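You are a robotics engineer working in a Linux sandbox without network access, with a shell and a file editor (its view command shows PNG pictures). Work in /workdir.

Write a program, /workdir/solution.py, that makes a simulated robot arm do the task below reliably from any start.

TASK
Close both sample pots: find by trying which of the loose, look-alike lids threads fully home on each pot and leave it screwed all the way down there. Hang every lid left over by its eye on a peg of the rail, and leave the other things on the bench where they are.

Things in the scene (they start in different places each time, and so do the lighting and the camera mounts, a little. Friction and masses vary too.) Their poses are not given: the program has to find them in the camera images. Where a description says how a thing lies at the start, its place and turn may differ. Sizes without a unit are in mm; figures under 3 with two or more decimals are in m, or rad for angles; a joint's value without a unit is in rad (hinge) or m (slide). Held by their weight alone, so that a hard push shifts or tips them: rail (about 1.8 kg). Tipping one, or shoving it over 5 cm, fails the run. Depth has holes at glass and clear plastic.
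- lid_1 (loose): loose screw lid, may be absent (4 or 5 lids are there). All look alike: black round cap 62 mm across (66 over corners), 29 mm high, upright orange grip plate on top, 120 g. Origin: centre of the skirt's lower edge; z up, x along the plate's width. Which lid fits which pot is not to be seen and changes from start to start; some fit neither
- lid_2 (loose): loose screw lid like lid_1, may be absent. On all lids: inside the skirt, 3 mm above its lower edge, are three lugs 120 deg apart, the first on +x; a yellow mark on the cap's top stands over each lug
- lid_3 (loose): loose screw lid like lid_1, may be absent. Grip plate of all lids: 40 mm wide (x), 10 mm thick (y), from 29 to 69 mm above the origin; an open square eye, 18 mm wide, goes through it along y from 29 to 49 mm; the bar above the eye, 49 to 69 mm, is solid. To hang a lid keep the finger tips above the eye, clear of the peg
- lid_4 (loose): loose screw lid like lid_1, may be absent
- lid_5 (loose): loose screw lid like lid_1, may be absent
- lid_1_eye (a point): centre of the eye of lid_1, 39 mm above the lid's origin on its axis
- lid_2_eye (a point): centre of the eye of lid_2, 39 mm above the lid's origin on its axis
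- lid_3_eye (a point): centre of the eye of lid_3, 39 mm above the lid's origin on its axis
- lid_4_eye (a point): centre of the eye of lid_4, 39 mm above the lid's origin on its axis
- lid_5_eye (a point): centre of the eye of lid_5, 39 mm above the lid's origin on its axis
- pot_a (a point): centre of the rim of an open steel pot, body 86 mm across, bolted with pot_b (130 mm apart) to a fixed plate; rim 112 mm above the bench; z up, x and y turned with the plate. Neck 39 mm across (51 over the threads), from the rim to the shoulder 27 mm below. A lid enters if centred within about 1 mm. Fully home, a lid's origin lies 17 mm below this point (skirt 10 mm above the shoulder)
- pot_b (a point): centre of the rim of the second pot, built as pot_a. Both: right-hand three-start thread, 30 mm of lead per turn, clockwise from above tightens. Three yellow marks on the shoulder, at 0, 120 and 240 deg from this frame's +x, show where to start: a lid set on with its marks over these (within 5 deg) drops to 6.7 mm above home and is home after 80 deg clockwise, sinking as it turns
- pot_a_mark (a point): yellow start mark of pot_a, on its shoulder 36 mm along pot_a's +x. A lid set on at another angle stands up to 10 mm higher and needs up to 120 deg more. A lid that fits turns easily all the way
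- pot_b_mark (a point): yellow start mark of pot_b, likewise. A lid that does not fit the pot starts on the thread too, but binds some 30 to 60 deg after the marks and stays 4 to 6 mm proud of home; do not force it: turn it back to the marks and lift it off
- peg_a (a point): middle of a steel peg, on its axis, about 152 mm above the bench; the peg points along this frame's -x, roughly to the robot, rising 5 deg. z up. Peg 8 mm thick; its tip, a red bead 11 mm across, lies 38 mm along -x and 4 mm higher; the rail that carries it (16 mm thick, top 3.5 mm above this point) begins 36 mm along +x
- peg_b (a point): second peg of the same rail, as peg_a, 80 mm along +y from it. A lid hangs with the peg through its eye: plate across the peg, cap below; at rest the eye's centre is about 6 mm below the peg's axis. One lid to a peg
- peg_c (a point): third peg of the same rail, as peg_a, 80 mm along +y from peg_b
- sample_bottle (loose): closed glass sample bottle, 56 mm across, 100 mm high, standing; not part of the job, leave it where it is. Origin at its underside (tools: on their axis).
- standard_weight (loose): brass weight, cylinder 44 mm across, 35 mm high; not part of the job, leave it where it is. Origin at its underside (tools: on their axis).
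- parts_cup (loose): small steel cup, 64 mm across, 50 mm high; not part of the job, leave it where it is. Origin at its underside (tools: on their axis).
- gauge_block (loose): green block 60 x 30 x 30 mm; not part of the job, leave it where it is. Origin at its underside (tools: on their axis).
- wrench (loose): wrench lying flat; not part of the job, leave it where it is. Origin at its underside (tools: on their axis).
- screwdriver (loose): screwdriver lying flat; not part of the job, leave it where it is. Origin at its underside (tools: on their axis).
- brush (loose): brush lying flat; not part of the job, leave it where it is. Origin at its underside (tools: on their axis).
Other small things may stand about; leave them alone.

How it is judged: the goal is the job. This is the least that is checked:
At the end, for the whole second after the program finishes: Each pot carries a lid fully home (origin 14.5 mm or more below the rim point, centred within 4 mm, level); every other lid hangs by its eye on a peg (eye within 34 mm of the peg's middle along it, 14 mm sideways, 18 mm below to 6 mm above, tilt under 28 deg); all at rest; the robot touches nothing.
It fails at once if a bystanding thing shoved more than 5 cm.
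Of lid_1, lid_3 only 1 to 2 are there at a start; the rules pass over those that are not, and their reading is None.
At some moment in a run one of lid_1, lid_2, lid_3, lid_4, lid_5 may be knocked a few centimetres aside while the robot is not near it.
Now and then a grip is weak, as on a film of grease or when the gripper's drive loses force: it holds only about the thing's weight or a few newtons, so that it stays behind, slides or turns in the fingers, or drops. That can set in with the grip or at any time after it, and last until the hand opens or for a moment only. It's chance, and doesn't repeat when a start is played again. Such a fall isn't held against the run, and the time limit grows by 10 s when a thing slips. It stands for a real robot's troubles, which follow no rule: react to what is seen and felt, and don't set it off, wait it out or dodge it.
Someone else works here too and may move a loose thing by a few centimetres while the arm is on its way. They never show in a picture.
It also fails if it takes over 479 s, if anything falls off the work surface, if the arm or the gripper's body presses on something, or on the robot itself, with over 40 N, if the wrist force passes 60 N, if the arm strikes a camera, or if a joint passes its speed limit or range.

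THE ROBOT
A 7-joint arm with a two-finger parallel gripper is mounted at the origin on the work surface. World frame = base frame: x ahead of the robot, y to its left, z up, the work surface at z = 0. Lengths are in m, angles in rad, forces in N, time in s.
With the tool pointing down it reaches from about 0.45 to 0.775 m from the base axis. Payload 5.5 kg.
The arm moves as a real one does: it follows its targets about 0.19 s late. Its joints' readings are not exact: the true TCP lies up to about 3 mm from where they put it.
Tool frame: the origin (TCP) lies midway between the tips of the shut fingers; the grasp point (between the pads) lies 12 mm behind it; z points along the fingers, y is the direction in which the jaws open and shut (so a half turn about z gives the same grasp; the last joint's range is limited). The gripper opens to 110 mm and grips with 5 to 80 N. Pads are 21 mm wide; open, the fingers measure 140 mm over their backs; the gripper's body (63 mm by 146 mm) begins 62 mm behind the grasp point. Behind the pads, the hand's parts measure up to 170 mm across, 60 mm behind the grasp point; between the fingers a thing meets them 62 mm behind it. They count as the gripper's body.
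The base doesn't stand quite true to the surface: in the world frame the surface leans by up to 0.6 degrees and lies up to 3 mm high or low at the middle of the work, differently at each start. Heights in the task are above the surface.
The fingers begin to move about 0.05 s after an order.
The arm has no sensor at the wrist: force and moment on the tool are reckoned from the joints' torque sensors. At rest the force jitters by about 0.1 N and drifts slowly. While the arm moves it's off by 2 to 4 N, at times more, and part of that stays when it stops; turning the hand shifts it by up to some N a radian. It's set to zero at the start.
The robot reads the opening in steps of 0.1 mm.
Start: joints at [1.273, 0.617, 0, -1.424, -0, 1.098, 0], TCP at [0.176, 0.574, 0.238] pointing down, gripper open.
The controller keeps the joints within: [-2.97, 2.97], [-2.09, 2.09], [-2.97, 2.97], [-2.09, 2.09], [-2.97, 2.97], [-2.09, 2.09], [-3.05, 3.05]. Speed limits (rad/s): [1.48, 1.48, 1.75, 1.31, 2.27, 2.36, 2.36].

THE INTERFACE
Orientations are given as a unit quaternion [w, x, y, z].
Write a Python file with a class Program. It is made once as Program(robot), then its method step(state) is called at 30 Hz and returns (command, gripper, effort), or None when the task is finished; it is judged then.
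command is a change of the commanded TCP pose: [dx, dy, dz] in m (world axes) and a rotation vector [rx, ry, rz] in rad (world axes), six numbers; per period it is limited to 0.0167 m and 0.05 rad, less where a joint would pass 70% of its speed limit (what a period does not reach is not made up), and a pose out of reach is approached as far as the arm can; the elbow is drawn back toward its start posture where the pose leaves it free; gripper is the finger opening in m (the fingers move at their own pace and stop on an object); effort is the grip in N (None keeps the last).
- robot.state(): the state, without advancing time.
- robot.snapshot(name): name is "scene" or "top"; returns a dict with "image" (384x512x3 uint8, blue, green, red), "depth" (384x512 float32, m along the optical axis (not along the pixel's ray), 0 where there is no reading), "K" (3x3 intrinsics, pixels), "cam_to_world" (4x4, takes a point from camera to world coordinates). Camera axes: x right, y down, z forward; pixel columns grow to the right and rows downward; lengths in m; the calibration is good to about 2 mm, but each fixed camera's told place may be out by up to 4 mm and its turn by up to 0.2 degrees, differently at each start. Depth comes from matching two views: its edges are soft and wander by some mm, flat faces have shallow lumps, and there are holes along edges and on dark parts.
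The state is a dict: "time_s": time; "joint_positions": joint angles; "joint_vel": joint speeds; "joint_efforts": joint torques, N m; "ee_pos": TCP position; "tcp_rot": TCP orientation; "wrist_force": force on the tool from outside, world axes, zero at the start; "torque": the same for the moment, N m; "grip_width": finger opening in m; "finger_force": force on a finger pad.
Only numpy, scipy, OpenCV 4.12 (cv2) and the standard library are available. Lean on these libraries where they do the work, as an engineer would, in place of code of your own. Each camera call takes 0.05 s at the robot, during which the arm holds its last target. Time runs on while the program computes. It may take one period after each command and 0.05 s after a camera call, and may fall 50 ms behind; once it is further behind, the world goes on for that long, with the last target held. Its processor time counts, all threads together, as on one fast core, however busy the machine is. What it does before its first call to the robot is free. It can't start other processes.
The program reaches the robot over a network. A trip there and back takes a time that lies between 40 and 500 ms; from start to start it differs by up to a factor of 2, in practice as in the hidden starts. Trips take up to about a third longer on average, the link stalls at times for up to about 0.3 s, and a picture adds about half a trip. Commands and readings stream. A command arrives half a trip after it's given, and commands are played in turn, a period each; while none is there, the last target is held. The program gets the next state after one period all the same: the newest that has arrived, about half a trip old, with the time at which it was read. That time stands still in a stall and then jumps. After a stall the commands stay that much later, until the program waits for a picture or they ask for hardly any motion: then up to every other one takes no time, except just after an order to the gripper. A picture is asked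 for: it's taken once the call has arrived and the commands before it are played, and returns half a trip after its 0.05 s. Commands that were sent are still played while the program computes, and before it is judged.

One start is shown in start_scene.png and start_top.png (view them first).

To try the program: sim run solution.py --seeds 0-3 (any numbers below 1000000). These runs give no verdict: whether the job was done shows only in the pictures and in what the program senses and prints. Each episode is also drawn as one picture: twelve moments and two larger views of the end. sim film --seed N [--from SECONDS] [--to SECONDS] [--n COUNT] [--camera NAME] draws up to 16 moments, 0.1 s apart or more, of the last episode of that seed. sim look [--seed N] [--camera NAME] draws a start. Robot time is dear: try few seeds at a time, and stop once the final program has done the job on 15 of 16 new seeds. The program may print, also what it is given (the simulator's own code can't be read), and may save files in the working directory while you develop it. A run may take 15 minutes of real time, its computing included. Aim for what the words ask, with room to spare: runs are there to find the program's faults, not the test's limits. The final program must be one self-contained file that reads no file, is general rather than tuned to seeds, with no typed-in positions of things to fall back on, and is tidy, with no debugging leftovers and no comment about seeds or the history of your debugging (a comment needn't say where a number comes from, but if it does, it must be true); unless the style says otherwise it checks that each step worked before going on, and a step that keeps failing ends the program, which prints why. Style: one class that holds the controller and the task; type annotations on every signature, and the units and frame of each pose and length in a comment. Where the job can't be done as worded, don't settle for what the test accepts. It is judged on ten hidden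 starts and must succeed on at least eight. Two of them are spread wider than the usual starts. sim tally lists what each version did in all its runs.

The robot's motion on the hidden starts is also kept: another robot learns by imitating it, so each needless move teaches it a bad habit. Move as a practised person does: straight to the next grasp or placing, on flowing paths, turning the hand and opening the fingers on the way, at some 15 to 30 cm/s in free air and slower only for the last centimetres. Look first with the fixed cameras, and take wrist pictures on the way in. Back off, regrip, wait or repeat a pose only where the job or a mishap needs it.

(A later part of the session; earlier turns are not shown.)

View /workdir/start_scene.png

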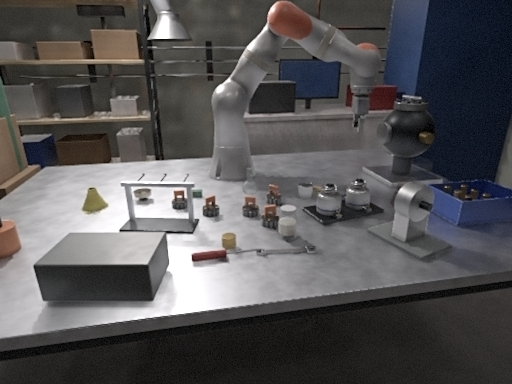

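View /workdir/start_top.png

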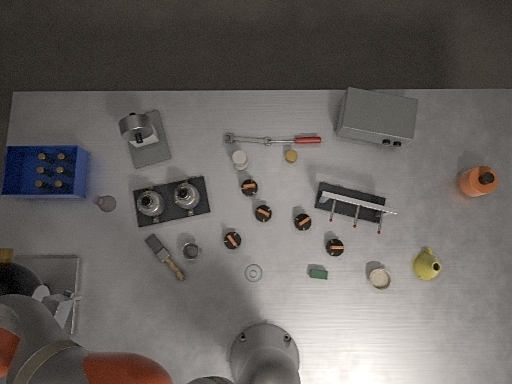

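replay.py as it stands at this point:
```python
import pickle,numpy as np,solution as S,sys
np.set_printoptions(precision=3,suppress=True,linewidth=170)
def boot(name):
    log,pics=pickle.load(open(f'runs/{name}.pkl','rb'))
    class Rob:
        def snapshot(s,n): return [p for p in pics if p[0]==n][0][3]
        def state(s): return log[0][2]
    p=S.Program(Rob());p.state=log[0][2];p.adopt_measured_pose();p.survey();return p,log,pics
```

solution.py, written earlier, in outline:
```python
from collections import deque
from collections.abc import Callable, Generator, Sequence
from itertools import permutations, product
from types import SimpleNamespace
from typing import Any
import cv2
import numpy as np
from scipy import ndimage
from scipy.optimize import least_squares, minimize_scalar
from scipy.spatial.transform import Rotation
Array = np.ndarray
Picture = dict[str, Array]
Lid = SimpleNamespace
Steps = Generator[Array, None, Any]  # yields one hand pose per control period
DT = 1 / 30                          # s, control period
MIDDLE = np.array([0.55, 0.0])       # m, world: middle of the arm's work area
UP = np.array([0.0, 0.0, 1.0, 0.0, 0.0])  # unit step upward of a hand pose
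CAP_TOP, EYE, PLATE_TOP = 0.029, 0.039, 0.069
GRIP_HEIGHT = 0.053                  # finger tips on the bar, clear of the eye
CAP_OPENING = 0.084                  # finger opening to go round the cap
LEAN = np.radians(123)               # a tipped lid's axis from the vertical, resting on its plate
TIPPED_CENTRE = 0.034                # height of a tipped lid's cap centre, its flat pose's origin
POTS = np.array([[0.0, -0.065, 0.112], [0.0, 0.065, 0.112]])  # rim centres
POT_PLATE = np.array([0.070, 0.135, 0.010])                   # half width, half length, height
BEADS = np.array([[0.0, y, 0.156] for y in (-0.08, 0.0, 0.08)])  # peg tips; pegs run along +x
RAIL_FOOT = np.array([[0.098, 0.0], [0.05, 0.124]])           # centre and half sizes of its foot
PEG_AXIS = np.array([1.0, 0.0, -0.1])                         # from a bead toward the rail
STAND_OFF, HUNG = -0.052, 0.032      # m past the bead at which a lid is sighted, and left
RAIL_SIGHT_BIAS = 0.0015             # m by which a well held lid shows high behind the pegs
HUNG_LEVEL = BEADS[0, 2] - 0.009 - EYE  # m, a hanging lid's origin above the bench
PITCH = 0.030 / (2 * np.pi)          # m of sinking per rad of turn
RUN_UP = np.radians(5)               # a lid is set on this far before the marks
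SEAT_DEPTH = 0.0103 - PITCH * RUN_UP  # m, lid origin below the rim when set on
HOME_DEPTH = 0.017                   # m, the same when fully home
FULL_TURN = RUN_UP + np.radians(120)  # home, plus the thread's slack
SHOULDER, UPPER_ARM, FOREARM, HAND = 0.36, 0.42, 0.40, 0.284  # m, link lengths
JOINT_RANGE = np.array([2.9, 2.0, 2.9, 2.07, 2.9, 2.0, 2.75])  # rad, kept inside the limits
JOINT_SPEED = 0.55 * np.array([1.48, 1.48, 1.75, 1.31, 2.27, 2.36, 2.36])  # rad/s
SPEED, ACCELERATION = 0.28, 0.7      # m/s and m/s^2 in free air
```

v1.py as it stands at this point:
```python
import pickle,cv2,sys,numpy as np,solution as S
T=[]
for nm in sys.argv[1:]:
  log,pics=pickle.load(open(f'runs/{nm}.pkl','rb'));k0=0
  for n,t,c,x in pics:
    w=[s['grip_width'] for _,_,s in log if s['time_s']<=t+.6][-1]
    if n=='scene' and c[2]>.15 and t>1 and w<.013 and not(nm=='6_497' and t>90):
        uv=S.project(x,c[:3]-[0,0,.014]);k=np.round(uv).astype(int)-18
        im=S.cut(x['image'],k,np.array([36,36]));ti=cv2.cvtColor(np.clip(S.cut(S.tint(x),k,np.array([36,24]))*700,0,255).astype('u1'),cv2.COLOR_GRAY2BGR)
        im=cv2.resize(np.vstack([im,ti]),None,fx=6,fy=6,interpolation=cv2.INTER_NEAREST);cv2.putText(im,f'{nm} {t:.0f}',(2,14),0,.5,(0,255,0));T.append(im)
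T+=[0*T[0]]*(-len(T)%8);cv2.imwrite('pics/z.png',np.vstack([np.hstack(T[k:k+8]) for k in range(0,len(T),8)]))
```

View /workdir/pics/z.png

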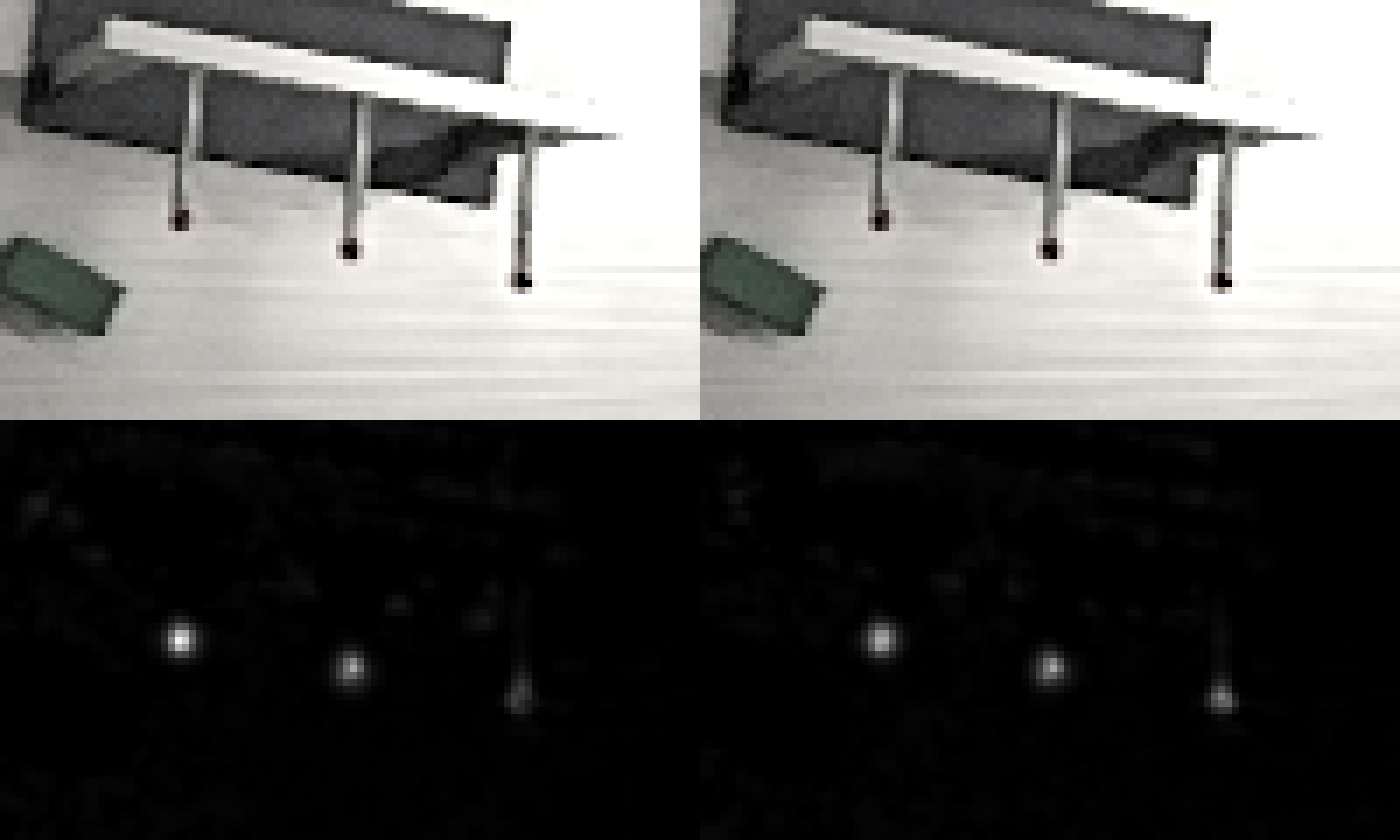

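```bash
cd /workdir && cat > t16.py <<'E'
from replay import *
from solution import *
T=[]
for nm in sys.argv[1:]:
    log,pics=pickle.load(open(f'runs/{nm}.pkl','rb'));k=2 if nm=='r51015' else 0
    class Rob:
        def snapshot(s,n): return [p for p in pics[k:] if p[0]==n][0][3]
        def state(s): return log[0][2]
    p=Program(Rob());p.state=log[0][2];p.adopt_measured_pose();p.survey()
    top=[x for n,t,c,x in pics if n=='top' and azimuth(c)>.2][-1];sc=[x for n,t,c,x in pics if n=='scene'][-1]
    row=[]
    for x in (top,sc):
        k=np.round(project(x,place(p.bench,p.rail,[.04,0,.14]))).astype(int)-[55,28];row.append(cut(x['image'],k,np.array([110,56])))
    T.append(np.hstack(row))
cv2.imwrite('pics/z.png',cv2.resize(np.vstack(T),None,fx=7,fy=7,interpolation=cv2.INTER_CUBIC))
E
python3 t16.py 12_464 r62531 r51015 8_497 7_499 >/dev/null; sim film --seed 12 --from 37.2 --to 38.4 --n 12 --camera top
```

View /workdir/pics/z.png

```text
picture: /workdir/pics/part_8_12.png
```

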